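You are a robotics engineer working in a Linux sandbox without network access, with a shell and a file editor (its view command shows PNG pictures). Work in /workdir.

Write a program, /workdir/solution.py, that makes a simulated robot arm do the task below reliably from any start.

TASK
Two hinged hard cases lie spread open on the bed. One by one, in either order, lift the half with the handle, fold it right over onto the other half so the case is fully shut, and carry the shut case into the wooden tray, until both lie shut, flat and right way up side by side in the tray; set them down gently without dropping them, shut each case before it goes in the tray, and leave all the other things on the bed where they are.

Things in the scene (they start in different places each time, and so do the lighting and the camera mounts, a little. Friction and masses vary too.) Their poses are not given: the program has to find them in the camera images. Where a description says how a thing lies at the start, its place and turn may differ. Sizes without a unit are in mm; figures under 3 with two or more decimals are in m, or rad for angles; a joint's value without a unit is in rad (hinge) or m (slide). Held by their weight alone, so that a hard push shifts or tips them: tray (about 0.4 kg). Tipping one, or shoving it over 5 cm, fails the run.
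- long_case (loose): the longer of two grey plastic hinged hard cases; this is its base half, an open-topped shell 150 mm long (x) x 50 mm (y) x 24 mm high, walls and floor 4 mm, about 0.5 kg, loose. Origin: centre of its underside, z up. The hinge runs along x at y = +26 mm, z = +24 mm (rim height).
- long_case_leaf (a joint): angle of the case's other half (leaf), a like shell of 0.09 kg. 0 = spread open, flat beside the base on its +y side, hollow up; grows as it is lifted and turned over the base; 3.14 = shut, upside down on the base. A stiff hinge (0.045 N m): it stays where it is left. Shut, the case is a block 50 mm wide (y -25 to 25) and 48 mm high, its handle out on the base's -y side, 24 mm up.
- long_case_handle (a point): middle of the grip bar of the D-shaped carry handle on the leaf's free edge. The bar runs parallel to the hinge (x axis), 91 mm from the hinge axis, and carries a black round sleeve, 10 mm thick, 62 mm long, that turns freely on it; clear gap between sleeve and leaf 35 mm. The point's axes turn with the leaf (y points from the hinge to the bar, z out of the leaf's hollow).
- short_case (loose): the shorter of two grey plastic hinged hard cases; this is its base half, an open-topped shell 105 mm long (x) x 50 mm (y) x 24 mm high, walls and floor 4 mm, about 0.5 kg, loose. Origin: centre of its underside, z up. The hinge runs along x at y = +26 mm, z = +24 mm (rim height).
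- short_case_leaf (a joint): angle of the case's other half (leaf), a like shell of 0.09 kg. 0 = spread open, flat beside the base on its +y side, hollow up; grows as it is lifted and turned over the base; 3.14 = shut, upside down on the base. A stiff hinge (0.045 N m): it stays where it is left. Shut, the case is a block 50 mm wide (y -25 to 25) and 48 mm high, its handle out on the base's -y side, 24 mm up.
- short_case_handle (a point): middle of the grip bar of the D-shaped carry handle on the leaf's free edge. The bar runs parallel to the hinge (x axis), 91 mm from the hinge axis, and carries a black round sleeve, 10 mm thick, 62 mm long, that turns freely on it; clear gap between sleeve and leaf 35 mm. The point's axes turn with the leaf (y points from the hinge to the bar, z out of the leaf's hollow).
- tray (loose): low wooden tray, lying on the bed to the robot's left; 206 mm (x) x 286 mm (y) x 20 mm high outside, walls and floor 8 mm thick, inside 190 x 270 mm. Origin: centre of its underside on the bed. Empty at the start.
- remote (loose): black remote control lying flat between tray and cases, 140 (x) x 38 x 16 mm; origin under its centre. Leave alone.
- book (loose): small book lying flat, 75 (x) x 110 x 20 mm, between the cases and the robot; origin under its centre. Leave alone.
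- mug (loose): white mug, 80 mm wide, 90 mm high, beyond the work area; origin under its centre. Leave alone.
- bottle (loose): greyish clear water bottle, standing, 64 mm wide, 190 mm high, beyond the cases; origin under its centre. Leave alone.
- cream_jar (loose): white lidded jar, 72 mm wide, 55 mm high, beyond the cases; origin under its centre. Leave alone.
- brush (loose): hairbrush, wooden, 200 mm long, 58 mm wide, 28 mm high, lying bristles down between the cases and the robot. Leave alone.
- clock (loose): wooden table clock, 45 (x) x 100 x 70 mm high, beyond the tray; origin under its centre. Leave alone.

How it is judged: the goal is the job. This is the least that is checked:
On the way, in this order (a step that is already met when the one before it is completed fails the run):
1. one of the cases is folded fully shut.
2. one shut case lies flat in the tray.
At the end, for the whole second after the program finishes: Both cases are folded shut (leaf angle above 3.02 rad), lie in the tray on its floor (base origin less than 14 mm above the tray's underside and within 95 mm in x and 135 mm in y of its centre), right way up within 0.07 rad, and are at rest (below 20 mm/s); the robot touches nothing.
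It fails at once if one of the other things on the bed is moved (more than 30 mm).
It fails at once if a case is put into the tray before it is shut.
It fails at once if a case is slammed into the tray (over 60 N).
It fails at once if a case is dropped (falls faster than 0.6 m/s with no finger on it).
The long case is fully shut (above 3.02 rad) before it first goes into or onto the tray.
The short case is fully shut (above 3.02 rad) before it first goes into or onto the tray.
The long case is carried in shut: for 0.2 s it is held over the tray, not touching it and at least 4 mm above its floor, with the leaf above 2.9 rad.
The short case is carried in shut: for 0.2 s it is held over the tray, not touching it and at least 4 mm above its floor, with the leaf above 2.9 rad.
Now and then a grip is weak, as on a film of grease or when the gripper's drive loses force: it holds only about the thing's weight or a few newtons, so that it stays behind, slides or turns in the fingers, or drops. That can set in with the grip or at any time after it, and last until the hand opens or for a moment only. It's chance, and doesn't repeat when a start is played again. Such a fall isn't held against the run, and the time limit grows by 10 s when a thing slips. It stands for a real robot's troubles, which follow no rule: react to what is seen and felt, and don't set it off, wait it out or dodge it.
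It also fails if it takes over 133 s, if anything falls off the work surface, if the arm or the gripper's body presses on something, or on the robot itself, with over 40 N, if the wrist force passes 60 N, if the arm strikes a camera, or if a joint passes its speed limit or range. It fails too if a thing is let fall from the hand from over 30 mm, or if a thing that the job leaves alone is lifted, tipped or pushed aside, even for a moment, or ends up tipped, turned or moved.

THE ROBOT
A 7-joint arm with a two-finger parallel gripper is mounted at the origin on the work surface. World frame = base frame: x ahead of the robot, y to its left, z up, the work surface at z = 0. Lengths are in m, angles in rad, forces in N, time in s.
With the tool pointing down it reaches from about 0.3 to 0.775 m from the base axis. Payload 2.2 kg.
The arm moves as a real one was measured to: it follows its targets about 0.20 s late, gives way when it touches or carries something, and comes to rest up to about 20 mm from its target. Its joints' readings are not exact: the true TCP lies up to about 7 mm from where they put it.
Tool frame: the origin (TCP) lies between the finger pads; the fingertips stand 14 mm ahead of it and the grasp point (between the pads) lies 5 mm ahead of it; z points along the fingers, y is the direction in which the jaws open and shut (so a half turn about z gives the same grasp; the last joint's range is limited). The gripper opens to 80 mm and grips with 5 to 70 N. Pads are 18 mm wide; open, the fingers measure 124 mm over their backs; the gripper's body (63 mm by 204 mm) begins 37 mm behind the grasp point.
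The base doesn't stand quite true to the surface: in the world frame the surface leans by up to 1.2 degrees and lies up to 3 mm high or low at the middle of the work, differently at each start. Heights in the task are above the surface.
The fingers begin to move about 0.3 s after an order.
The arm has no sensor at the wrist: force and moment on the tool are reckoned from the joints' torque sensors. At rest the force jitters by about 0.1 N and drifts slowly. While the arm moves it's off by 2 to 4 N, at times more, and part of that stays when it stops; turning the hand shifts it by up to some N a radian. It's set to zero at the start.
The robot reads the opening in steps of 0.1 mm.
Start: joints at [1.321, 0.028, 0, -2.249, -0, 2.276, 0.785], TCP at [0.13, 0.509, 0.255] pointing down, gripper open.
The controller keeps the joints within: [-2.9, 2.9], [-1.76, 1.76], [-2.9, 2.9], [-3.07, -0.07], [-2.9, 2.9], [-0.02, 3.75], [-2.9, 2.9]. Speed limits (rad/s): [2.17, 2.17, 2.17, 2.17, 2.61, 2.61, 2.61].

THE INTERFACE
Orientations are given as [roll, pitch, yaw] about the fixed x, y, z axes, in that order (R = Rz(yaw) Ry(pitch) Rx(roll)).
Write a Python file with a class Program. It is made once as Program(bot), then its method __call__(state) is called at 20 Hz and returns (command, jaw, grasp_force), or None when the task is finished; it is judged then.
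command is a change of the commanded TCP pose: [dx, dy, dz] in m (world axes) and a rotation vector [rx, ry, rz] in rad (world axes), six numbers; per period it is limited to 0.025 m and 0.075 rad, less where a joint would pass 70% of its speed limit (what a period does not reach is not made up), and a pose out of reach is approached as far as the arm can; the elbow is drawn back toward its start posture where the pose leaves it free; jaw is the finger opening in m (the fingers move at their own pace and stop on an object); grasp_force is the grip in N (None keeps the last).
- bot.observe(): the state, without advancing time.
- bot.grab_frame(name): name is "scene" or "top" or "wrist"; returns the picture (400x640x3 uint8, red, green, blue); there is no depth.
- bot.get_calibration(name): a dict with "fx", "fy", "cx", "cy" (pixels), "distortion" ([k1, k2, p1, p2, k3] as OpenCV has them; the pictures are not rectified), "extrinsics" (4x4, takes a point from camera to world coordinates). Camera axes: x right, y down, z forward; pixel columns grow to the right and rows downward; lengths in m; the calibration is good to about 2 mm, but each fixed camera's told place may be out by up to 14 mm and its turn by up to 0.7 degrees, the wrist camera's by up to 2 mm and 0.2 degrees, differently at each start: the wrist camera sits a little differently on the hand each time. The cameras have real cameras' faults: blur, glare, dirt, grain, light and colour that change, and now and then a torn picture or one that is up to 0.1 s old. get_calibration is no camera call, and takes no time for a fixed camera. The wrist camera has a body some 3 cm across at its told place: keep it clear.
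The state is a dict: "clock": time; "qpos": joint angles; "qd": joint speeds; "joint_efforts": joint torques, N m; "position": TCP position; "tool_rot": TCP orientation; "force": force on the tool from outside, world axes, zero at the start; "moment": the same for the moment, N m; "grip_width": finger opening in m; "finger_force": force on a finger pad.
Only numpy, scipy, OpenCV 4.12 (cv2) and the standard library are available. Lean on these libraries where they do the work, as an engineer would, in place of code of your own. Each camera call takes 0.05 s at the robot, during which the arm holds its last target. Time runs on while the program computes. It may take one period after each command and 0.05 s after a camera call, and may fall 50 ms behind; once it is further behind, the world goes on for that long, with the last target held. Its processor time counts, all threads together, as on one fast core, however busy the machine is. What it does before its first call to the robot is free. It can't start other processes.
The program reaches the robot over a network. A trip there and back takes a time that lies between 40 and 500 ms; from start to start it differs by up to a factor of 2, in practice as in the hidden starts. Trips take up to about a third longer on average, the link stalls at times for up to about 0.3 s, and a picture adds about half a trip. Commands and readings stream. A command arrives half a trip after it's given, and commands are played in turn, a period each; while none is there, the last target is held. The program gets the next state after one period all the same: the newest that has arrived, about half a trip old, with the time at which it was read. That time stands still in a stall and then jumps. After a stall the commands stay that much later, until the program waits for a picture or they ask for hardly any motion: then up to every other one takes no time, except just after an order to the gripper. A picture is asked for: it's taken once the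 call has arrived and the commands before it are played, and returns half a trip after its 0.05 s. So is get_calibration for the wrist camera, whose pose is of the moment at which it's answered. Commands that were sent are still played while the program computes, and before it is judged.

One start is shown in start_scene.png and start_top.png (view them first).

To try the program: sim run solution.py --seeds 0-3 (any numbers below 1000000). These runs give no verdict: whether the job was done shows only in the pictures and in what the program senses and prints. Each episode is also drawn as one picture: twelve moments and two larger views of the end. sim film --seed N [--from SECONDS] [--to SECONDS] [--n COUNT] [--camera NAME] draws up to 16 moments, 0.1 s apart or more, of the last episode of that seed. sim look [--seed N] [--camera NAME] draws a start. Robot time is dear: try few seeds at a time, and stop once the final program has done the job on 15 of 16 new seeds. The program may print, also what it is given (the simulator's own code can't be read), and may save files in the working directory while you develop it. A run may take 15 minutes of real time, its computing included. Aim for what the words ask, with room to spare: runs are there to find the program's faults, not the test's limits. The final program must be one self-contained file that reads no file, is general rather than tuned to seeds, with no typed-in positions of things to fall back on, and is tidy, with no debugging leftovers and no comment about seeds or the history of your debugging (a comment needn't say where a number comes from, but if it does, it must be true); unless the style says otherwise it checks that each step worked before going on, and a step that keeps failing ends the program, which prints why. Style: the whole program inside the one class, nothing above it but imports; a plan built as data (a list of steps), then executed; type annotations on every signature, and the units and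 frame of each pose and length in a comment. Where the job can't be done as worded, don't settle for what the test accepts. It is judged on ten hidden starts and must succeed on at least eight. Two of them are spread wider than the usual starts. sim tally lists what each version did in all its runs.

View /workdir/start_scene.png

View /workdir/start_top.png

```bash
cd /workdir; ls -la; sim --help; sim run --help; sim film --help; sim look --help; nproc; python3 -V
```

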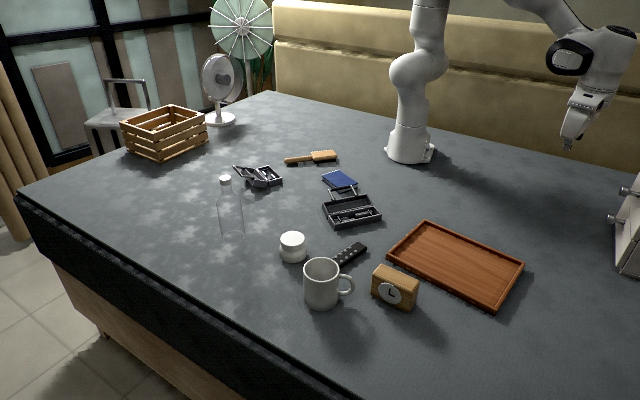

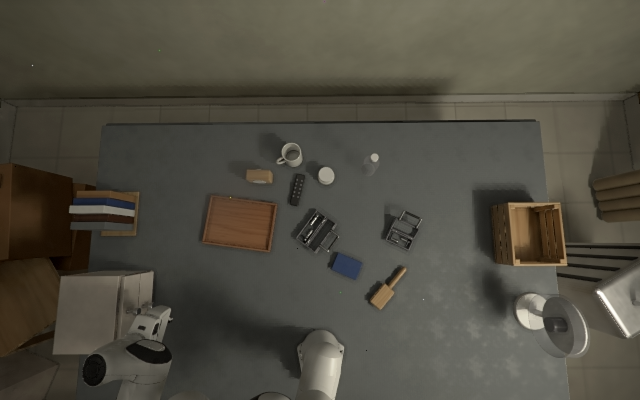

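```text
total 656
drwxr-xr-x  3 agent agent   4096 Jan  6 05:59 .
drwxr-xr-x 23 root  root    4096 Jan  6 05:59 ..
drwxr-xr-x  2 agent agent   4096 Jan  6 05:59 pics
-rw-r--r--  1 agent agent 411125 Jan  1  1970 start_scene.png
-rw-r--r--  1 agent agent 242636 Jan  1  1970 start_top.png
usage: sim [-h] {run,look,film,tally} ...

positional arguments:
  {run,look,film,tally}

options:
  -h, --help            show this help message and exit
usage: sim run [-h] [--seeds SEEDS] [--film] program

positional arguments:
  program

options:
  -h, --help     show this help message and exit
  --seeds SEEDS
  --film
usage: sim film [-h] [--seed SEED] [--from START] [--to STOP] [--n N]
                [--camera CAMERA]

options:
  -h, --help       show this help message and exit
  --seed SEED
  --from START
  --to STOP
  --n N
  --camera CAMERA
usage: sim look [-h] [--seed SEED] [--camera CAMERA]

options:
  -h, --help       show this help message and exit
  --seed SEED
  --camera CAMERA
4
Python 3.13.15
```

```bash
cd /workdir; for s in 1 2 3 4 5 6; do sim look --seed $s --camera top; done; sim look --seed 1 --camera wrist; sim tally; ls pics; python3 -c "import matplotlib" ; pip list 2>/dev/null
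```

```text
picture: /workdir/pics/look_1.png
picture: /workdir/pics/look_2.png
picture: /workdir/pics/look_3.png
picture: /workdir/pics/look_4.png
picture: /workdir/pics/look_5.png
picture: /workdir/pics/look_6.png
picture: /workdir/pics/look_7.png
no runs yet
look_1.png
look_2.png
look_3.png
look_4.png
look_5.png
look_6.png
look_7.png
Traceback (most recent call last):
  File "<string>", line 1, in <module>
    import matplotlib
ModuleNotFoundError: No module named 'matplotlib'
```

```bash
cd /workdir; python3 -c "
import cv2,numpy as np
ims=[cv2.imread(f'pics/look_{i}.png') for i in range(1,8)]
print([i.shape for i in ims])
c=[cv2.resize(i[110:360,170:470],None,fx=2,fy=2,interpolation=cv2.INTER_CUBIC) for i in ims[:6]]
cv2.imwrite('m.png',np.vstack([np.hstack(c[:3]),np.hstack(c[3:])]))"
```

View /workdir/m.png

View /workdir/pics/look_7.png

```text
[(400, 640, 3), (400, 640, 3), (400, 640, 3), (400, 640, 3), (400, 640, 3), (400, 640, 3), (400, 640, 3)]
```

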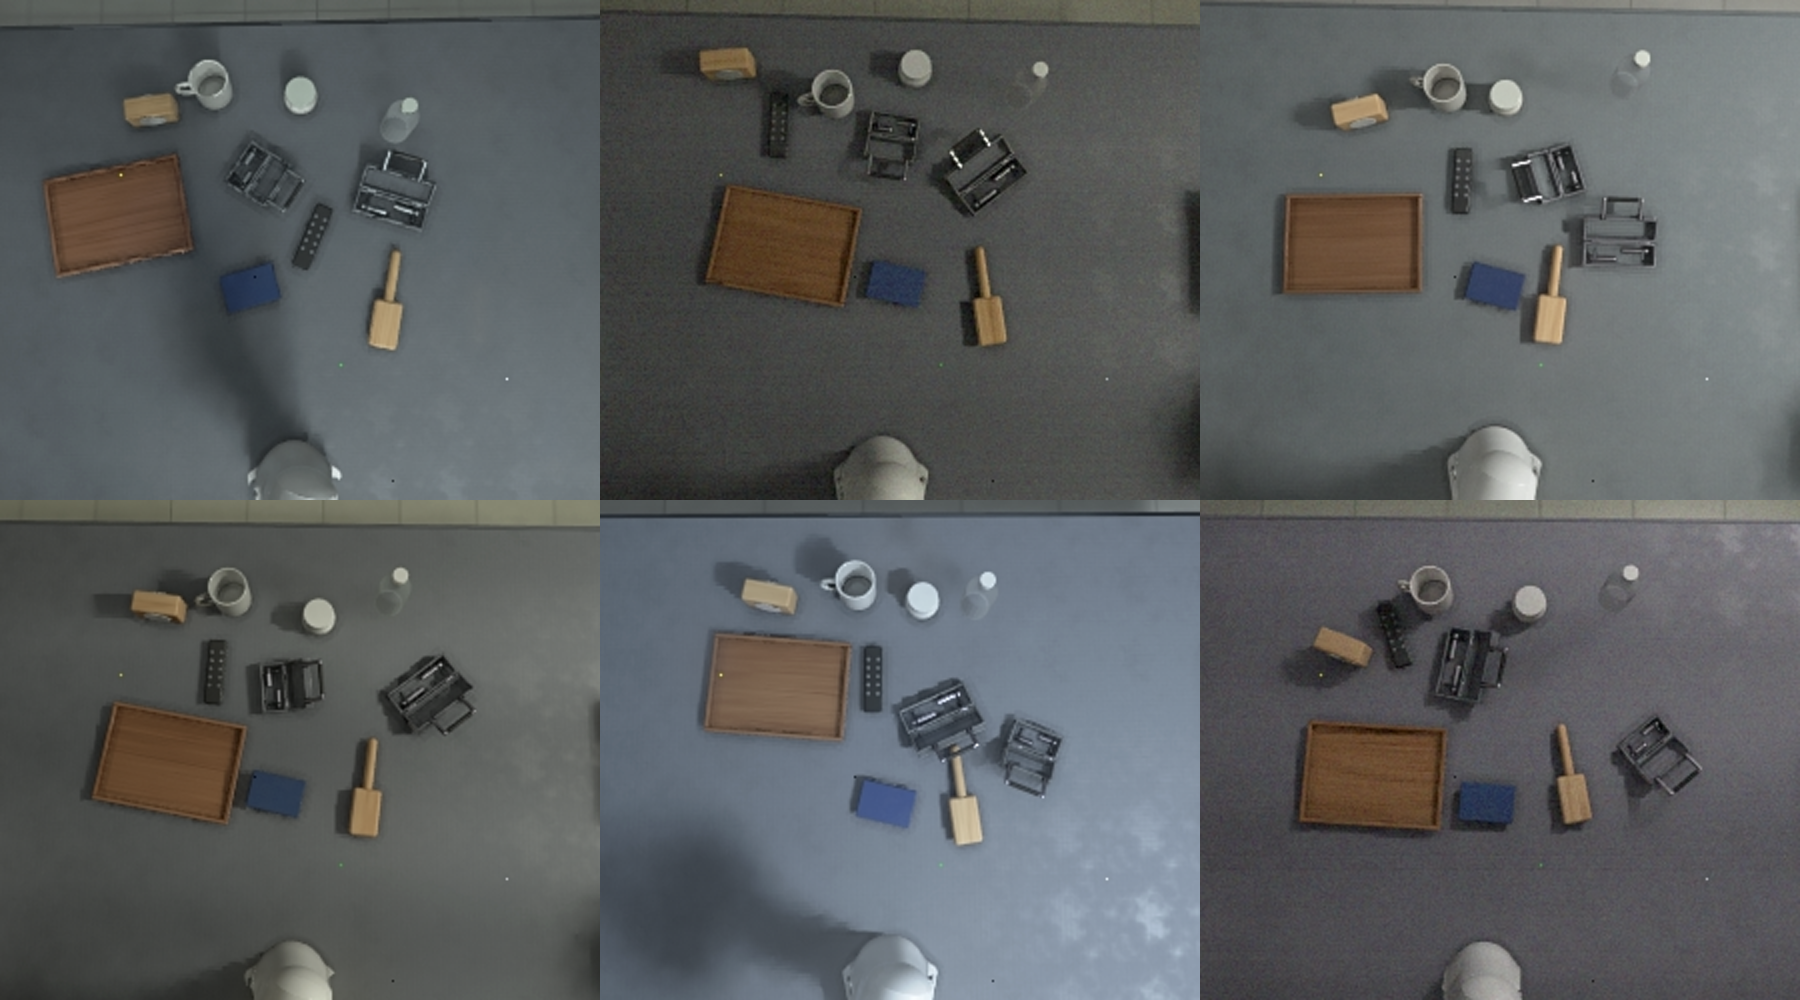

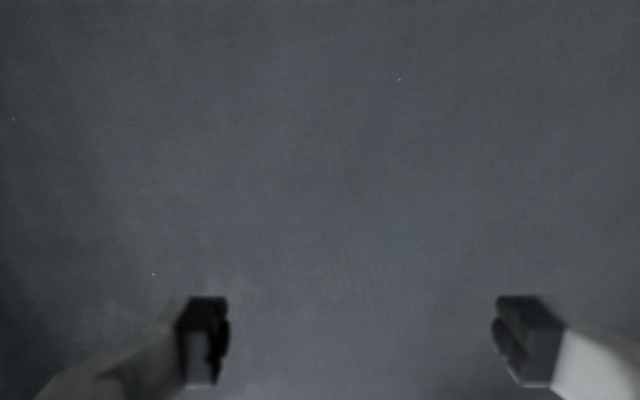

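```bash
mkdir -p /workdir/dev/d && cd /workdir && cat > dev/probe.py <<'E'
import numpy as np, cv2, pickle, time
from scipy.spatial.transform import Rotation as Ro
class Program:
    def __init__(s,bot):
        s.bot=bot; s.g=None; s.log=[]; s.shots=[]; s.tag=str(int(time.time()*1000)%100000000)
    def shot(s,n):
        t=s.bot.observe()['clock']
        im=s.bot.grab_frame(n); t1=s.bot.observe()['clock']; c=s.bot.get_calibration(n); st=s.bot.observe()
        print(n,t,t1,st['clock'])
        s.shots.append((n,im,c,st))
    def go(s,p,yaw,T,hold):
        p0=s.p.copy(); R0=s.R; R1=Ro.from_euler('xyz',[np.pi,0,yaw]); rv=(R1*R0.inv()).as_rotvec()
        n=int(T*20); u0=0
        for i in range(1,n+1):
            t=i/n; u=t**3*(10-15*t+6*t*t)
            s.p=p0+u*(np.array(p)-p0); s.R=Ro.from_rotvec(rv*u)*R0
            yield np.r_[(u-u0)*(np.array(p)-p0),(u-u0)*rv]; u0=u
        for i in range(int(hold*20)): yield np.zeros(6)
        print('at',p,yaw,np.round(s.st['position']-s.p,4),np.round((Ro.from_euler('xyz',s.st['tool_rot'])*s.R.inv()).as_rotvec(),4),np.round(s.st['force'],1),np.round(s.st['qpos'],2))
    def run(s):
        print(s.st)
        s.p=np.array(s.st['position']); s.R=Ro.from_euler('xyz',s.st['tool_rot'])
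        for n in ['top','scene','wrist']:
            s.shot(n); print(s.shots[-1][2])
        for p,y,T in [([.45,.25,.27],0,2.5),([.48,0.0,.27],0,1.5),([.48,-.2,.27],0,1.5),([.5,-.2,.17],0,1),([.5,0,.17],0,1.5)]:
            yield from s.go(p,y,T,1.5); s.shot('wrist')
        pickle.dump((s.log,s.shots),open(f'/workdir/dev/d/p{s.tag}.pkl','wb'))
    def __call__(s,st):
        s.st=st
        if s.g is None: s.g=s.run()
        c=next(s.g,None)
        if c is None: return None
        s.log.append((st,s.p.copy(),s.R.as_rotvec()))
        return c,0.08,20
E
sim run dev/probe.py --seeds 1-2; ls dev/d
```

```text
seed 1: ran (22.23 s)
  peaks (forces smoothed over 0.04 s; joint_speed as a share of its limit): {'wrist_N': 1.15, 'joint_speed': 0.23}
  printed:
    {'clock': 0.0, 'qpos': array([ 1.32090363e+00,  2.90409465e-02,  1.03706508e-04, -2.25465781e+00,
            5.82267208e-06,  2.27604640e+00,  7.85391026e-01]), 'qd': array([-1.42746411e-03, -4.88006318e-05,  1.93799922e-03,  1.24034042e-03,
            1.04134782e-03,  1.05104177e-03,  4.45967598e-04]), 'joint_efforts': array([ -0.50671352, -29.75023299,  -0.40992876,  21.95970084,
             0.50856974,   2.58849387,   0.03403989]), 'position': array([0.12916241, 0.50628989, 0.25146401]), 'tool_rot': array([-3.14158519,  0.00765236,  1.32100952]), 'force': array([0., 0., 0.]), 'moment': array([ 0.0030682 , -0.00701991,  0.00207691]), 'finger_force': 0.0, 'grip_width': 0.080512}
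    top 0.0 0.3167 0.3167
    {'fx': 290.20000000000005, 'fy': 290.20000000000005, 'cx': 323.4, 'cy': 203.0, 'distortion': array([0., 0., 0., 0., 0.]), 'extrinsics': array([[-0.01988425, -0.99327302,  0.11407594,  0.43286484],
           [-0.99977664,  0.02057112,  0.00484701, -0.02599803],
           [-0.00716108, -0.11395408, -0.99346021,  1.22580694],
           [ 0.        ,  0.        ,  0.        ,  1.        ]])}
    scene 0.3167 0.7667 0.7667
    {'fx': 385.01666666666665, 'fy': 385.1333333333334, 'cx': 322.5444444444445, 'cy': 201.2722222222222, 'distortion': array([ 5.900e-03, -4.444e-02, -1.500e-04, -7.000e-05,  3.001e-02]), 'extrinsics': array([[-0.52518176,  0.46437105, -0.71312247,  1.30046478],
           [ 0.85081218,  0.30365708, -0.42884848,  0.42008059],
           [ 0.01739987, -0.83195668, -0.5545677 ,  0.62354049],
           [ 0.        ,  0.        ,  0.        ,  1.        ]])}
    wrist 0.7667 1.2417 1.5083
    {'fx': 360.3333333333333, 'fy': 360.1666666666667, 'cx': 320.3333333333333, 'cy': 199.83333333333334, 'distortion': array([-0.028 ,  0.0185,  0.    ,  0.    ,  0.    ]), 'extrinsics': array([[ 9.68974982e-01, -2.34553526e-01, -7.79238591e-02,
             1.31651764e-01],
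           [-2.47158287e-01, -9.20211651e-01, -3.03518201e-01,
             5.72850492e-01],
           [-5.15178742e-04,  3.13361071e-01, -9.49633916e-01,
             3.30456311e-01],
           [ 0.00000000e+00,  0.00000000e+00,  0.00000000e+00,
             1.00000000e+00]])}
    at [0.45, 0.25, 0.27] 0 [-0.0039 -0.0018 -0.0027] [-0.0015 -0.0143  0.0157] [-4.3  1.   1.1] [ 0.7  -0.04 -0.19 -2.29 -0.02  2.27  1.29]
    wrist 5.525 5.9917 6.2917
    at [0.48, 0.0, 0.27] 0 [ 0.0018  0.0028 -0.0028] [-0.0082  0.0011 -0.0115] [-4.4  2.2  0.7] [ 0.22 -0.11 -0.21 -2.38 -0.04  2.27  0.84]
    wrist 9.2917 9.7833 10.075
    at [0.48, -0.2, 0.27] 0 [-0.0051  0.0043 -0.0025] [-0.0164 -0.0049 -0.0072] [-4.2  1.6  2.3] [-0.19 -0.03 -0.19 -2.28 -0.02  2.27  0.42]
    wrist 13.075 13.5417 13.8083
    at [0.5, -0.2, 0.17] 0 [-0.0062  0.0053 -0.0021] [-0.0037  0.0146 -0.0065] [-5.4  0.6 -0.7] [-0.3   0.2  -0.08 -2.28  0.01  2.47  0.41]
    wrist 16.3083 16.7833 17.0417
    at [0.5, 0, 0.17] 0 [ 0.0013  0.0023 -0.0045] [0.0116 0.0184 0.0082] [-3.6 -2.3  0.1] [-0.08  0.14  0.08 -2.38  0.    2.5   0.78]
    wrist 20.0417 20.525 20.7917
seed 2: ran (24.98 s)
  peaks (forces smoothed over 0.04 s; joint_speed as a share of its limit): {'wrist_N': 1.14, 'joint_speed': 0.23}
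  printed:
    {'clock': 0.0, 'qpos': array([ 1.32093201e+00,  2.89878322e-02,  1.17463343e-04, -2.25468038e+00,
           -1.70868011e-05,  2.27605238e+00,  7.85405089e-01]), 'qd': array([ 0.00101259,  0.00104339,  0.00103201, -0.00069422,  0.0009154 ,
            0.00060755,  0.0001778 ]), 'joint_efforts': array([-2.79855307e-02, -3.02072321e+01,  9.55142912e-03,  2.17184172e+01,
            4.76037354e-01,  2.54318180e+00, -4.97738347e-04]), 'position': array([0.12914243, 0.50629153, 0.25148256]), 'tool_rot': array([3.14158307, 0.00761583, 1.32105244]), 'force': array([0., 0., 0.]), 'moment': array([ 0.00077272,  0.00403131, -0.0021956 ]), 'finger_force': 0.0, 'grip_width': 0.080512}
    top 0.0 0.4417 0.4417
    {'fx': 290.20000000000005, 'fy': 290.20000000000005, 'cx': 323.4, 'cy': 203.0, 'distortion': array([0., 0., 0., 0., 0.]), 'extrinsics': array([[ 0.013156  , -0.99106443,  0.13273365,  0.42666738],
           [-0.99985485, -0.01447596, -0.0089843 , -0.03138008],
           [ 0.01082547, -0.13259619, -0.99111102,  1.2368657 ],
           [ 0.        ,  0.        ,  0.        ,  1.        ]])}
    scene 0.4417 1.1 1.1
    {'fx': 385.01666666666665, 'fy': 385.1333333333334, 'cx': 322.5444444444445, 'cy': 201.2722222222222, 'distortion': array([ 5.900e-03, -4.444e-02, -1.500e-04, -7.000e-05,  3.001e-02]), 'extrinsics': array([[-0.5484522 ,  0.48610496, -0.68036913,  1.29819226],
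           [ 0.83616558,  0.31374553, -0.44987872,  0.44185129],
           [-0.0052255 , -0.81563822, -0.57853866,  0.66875196],
           [ 0.        ,  0.        ,  0.        ,  1.        ]])}
    wrist 1.1 1.7667 2.1917
    {'fx': 360.3333333333333, 'fy': 360.1666666666667, 'cx': 320.3333333333333, 'cy': 199.83333333333334, 'distortion': array([-0.028 ,  0.0185,  0.    ,  0.    ,  0.    ]), 'extrinsics': array([[ 9.68975063e-01, -2.34553342e-01, -7.79234023e-02,
             1.31651449e-01],
           [-2.47157969e-01, -9.20212159e-01, -3.03516919e-01,
             5.72835289e-01],
           [-5.15154441e-04,  3.13359716e-01, -9.49634363e-01,
             3.30467590e-01],
           [ 0.00000000e+00,  0.00000000e+00,  0.00000000e+00,
             1.00000000e+00]])}
    at [0.45, 0.25, 0.27] 0 [-0.0039 -0.0018 -0.0027] [-0.0012 -0.0142  0.0156] [-2.7 -0.9  1.8] [ 0.71 -0.04 -0.2  -2.29 -0.02  2.27  1.29]
    wrist 6.1833 6.8833 7.2917
    at [0.48, 0.0, 0.27] 0 [ 0.002   0.0029 -0.0029] [-0.0069  0.0013 -0.0122] [-1.5 -2.1 -1.4] [ 0.24 -0.11 -0.23 -2.38 -0.04  2.27  0.84]
    wrist 10.2833 10.9583 11.4083
    at [0.48, -0.2, 0.27] 0 [-0.0051  0.0043 -0.0026] [-0.0163 -0.0048 -0.0072] [ 0.5 -0.9 -1.8] [-0.18 -0.03 -0.21 -2.28 -0.02  2.27  0.42]
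    wrist 14.4 15.1083 15.5333
    at [0.5, -0.2, 0.17] 0 [-0.0062  0.0052 -0.002 ] [-0.0049  0.015  -0.0064] [-1.2 -1.8 -1.1] [-0.29  0.2  -0.08 -2.28  0.01  2.47  0.41]
    wrist 18.0167 18.7667 19.35
    at [0.5, 0, 0.17] 0 [ 0.0013  0.0023 -0.0046] [0.0121 0.0184 0.0078] [ 0.2 -3.1 -0.6] [-0.08  0.14  0.08 -2.38  0.    2.5   0.78]
    wrist 22.3583 23.05 23.4833
seed 1 drawn, picture: /workdir/pics/film_2_1.png
seed 2 drawn, picture: /workdir/pics/film_2_2.png
2 run
p15297563.pkl
p15297592.pkl
```

```bash
cd /workdir; python3 -c "
import cv2,numpy as np,pickle,glob
from scipy.spatial.transform import Rotation as Ro
np.set_printoptions(precision=4,suppress=True,linewidth=150)
rows=[]
for f in sorted(glob.glob('dev/d/p*.pkl')):
    log,sh=pickle.load(open(f,'rb'))
    for n,im,c,st in sh[2:]:
        T=np.eye(4);T[:3,:3]=Ro.from_euler('xyz',st['tool_rot']).as_matrix();T[:3,3]=st['position']
        X=np.linalg.inv(T)@c['extrinsics'];print(X[:3,3],Ro.from_matrix(X[:3,:3]).as_rotvec())
    print(X)
    ims=[s[1][:,:,::-1] for s in sh[3:]]+[sh[1][1][:,:,::-1]]
    rows+= [np.hstack(ims[:3]),np.hstack(ims[3:])]
    for st,p,r in log[80:150:3]: print(round(st['clock'],3),p,st['position']-p,st['force'])
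cv2.imwrite('m.png',np.vstack(rows))"
```

View /workdir/m.png

View /workdir/pics/film_2_1.png

```text
[ 0.0645 -0.0141 -0.0795] [-0.2437 -0.2445  1.5568]
[ 0.0645 -0.014  -0.0795] [-0.2438 -0.2445  1.5568]
[ 0.0645 -0.0141 -0.0795] [-0.2438 -0.2445  1.5568]
[ 0.0645 -0.014  -0.0795] [-0.2438 -0.2445  1.5569]
[ 0.0645 -0.0141 -0.0795] [-0.2438 -0.2446  1.5568]
[ 0.0645 -0.0141 -0.0795] [-0.2437 -0.2445  1.5568]
[[ 0.0001 -0.952  -0.3061  0.0645]
 [ 1.      0.0002 -0.0005 -0.0141]
 [ 0.0005 -0.3061  0.952  -0.0795]
 [ 0.      0.      0.      1.    ]]
6.183 [0.45   0.2499 0.27  ] [-0.0039 -0.0017 -0.0027] [-2.6656 -0.9209  1.8134]
7.433 [0.4506 0.2452 0.27  ] [-0.0044  0.0028 -0.0028] [-2.439  -1.2046  1.4831]
7.583 [0.4526 0.2283 0.27  ] [-0.0064  0.0197 -0.0027] [-2.4822 -1.1535  1.4679]
7.733 [0.4563 0.1975 0.27  ] [-0.0101  0.0505 -0.0028] [-2.497  -1.2304  1.4335]
7.883 [0.4613 0.1559 0.27  ] [-0.0151  0.0921 -0.0027] [-2.6338 -1.2933  1.3229]
8.042 [0.4669 0.1094 0.27  ] [-0.02    0.1371 -0.0028] [-0.7928  0.2094  0.3827]
8.183 [0.4722 0.0654 0.27  ] [-0.0219  0.1739 -0.003 ] [-2.1522 -0.1841 -0.2299]
8.325 [0.4763 0.0305 0.27  ] [-0.0194  0.1912 -0.0047] [-0.7085 -0.2022 -0.632 ]
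8.492 [0.4789 0.0089 0.27  ] [-0.013  0.173 -0.007] [-1.2196 -2.4067 -2.1329]
8.6 [0.4799 0.0007 0.27  ] [-0.0085  0.1473 -0.0069] [-0.1517 -1.4245  0.2256]
8.792 [0.48 0.   0.27] [-0.0021  0.0859 -0.0052] [ 0.5094 -4.4806  0.7239]
8.9 [0.48 0.   0.27] [-0.0002  0.0556 -0.0044] [ 0.2661 -2.47   -0.5231]
9.067 [0.48 0.   0.27] [ 0.0015  0.0219 -0.0039] [-1.6203 -0.6488 -0.5473]
9.225 [0.48 0.   0.27] [ 0.002   0.0063 -0.0039] [-1.3902 -2.8421 -1.4937]
9.375 [0.48 0.   0.27] [ 0.002   0.0023 -0.0038] [-1.6009 -0.7258  0.8167]
9.542 [0.48 0.   0.27] [ 0.0021  0.0033 -0.0036] [-2.8889 -2.853   0.5238]
9.692 [0.48 0.   0.27] [ 0.0021  0.004  -0.0034] [-1.9937 -1.5797  1.2285]
9.842 [0.48 0.   0.27] [ 0.0021  0.0037 -0.0032] [-2.3078 -1.186   0.8835]
9.983 [0.48 0.   0.27] [ 0.0021  0.0033 -0.0031] [-1.7215 -2.2762 -0.6833]
10.142 [0.48 0.   0.27] [ 0.002   0.0031 -0.003 ] [-1.3916 -1.9463 -1.2999]
10.283 [ 0.48   -0.0001  0.27  ] [ 0.002   0.003  -0.0029] [-1.4682 -2.0812 -1.4063]
11.55 [ 0.48   -0.0038  0.27  ] [ 0.0018  0.006  -0.0027] [-0.6349 -3.2779 -0.981 ]
11.708 [ 0.48   -0.0173  0.27  ] [ 0.0018  0.0196 -0.0027] [-0.6154 -3.3812 -1.0098]
11.858 [ 0.48  -0.042  0.27 ] [ 0.0017  0.0442 -0.0027] [-0.5478 -3.295  -0.9736]
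[ 0.0645 -0.014  -0.0795] [-0.2438 -0.2446  1.5569]
[ 0.0645 -0.014  -0.0795] [-0.2438 -0.2446  1.5569]
[ 0.0645 -0.0141 -0.0795] [-0.2438 -0.2445  1.5568]
[ 0.0645 -0.0141 -0.0795] [-0.2438 -0.2445  1.5568]
[ 0.0645 -0.0141 -0.0795] [-0.2438 -0.2445  1.5568]
[ 0.0645 -0.014  -0.0795] [-0.2438 -0.2446  1.5569]
[[-0.     -0.952  -0.3061  0.0645]
 [ 1.      0.0001 -0.0005 -0.014 ]
 [ 0.0005 -0.3061  0.952  -0.0795]
 [ 0.      0.      0.      1.    ]]
5.525 [0.45   0.2499 0.27  ] [-0.0039 -0.0017 -0.0027] [-4.2608  1.0004  1.0502]
6.442 [0.4506 0.2452 0.27  ] [-0.0044  0.0029 -0.0027] [-5.701   1.2184  1.0476]
6.575 [0.4526 0.2283 0.27  ] [-0.0064  0.0197 -0.0028] [-5.6154  1.2198  1.047 ]
6.742 [0.4563 0.1975 0.27  ] [-0.0101  0.0505 -0.0028] [-5.5158  1.1598  1.0932]
6.892 [0.4613 0.1559 0.27  ] [-0.0144  0.0906 -0.0028] [-4.3882  2.0596  0.0388]
7.042 [0.4669 0.1094 0.27  ] [-0.0163  0.1292 -0.003 ] [-3.0902  1.8264 -1.3837]
7.192 [0.4722 0.0654 0.27  ] [-0.0144  0.1532 -0.005 ] [-2.3038  1.2842  0.3154]
7.342 [0.4763 0.0305 0.27  ] [-0.0104  0.1514 -0.007 ] [-2.4566  2.2148  0.379 ]
7.492 [0.4789 0.0089 0.27  ] [-0.0058  0.1254 -0.0066] [-3.6105  2.9453  1.1336]
7.642 [0.4799 0.0007 0.27  ] [-0.0021  0.0852 -0.0052] [-2.2976  0.2063  1.5376]
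7.792 [0.48 0.   0.27] [ 0.0001  0.0466 -0.0041] [-2.4447  1.2249 -0.9011]
7.942 [0.48 0.   0.27] [ 0.0015  0.0198 -0.0038] [-1.5832 -0.1613  1.198 ]
8.075 [0.48 0.   0.27] [ 0.0018  0.0071 -0.0039] [-3.7343  3.3719  1.0757]
8.242 [0.48 0.   0.27] [ 0.0019  0.0023 -0.0038] [-3.4432  2.5957 -0.1627]
8.392 [0.48 0.   0.27] [ 0.0019  0.0032 -0.0036] [-4.0789  1.6522  0.3811]
8.533 [0.48 0.   0.27] [ 0.0019  0.0039 -0.0034] [-4.5129  1.809   0.2493]
8.683 [0.48 0.   0.27] [ 0.002   0.0038 -0.0032] [-4.4307  1.3419  0.4222]
8.842 [0.48 0.   0.27] [ 0.002   0.0033 -0.003 ] [-4.5211  1.7172  0.936 ]
8.992 [0.48 0.   0.27] [ 0.002   0.0031 -0.0029] [-4.7801  2.2336  0.2648]
9.142 [0.48 0.   0.27] [ 0.0019  0.0029 -0.0028] [-4.2643  0.9844  0.7051]
9.292 [ 0.48   -0.0001  0.27  ] [ 0.0018  0.0028 -0.0028] [-4.3575  2.1693  0.657 ]
10.233 [ 0.48   -0.0038  0.27  ] [ 0.0017  0.006  -0.0026] [-4.3799  1.523   1.227 ]
10.375 [ 0.48   -0.0173  0.27  ] [ 0.0017  0.0196 -0.0026] [-4.359   1.546   1.2535]
10.525 [ 0.48  -0.042  0.27 ] [ 0.0017  0.0441 -0.0026] [-4.3472  1.9189  1.3098]
```

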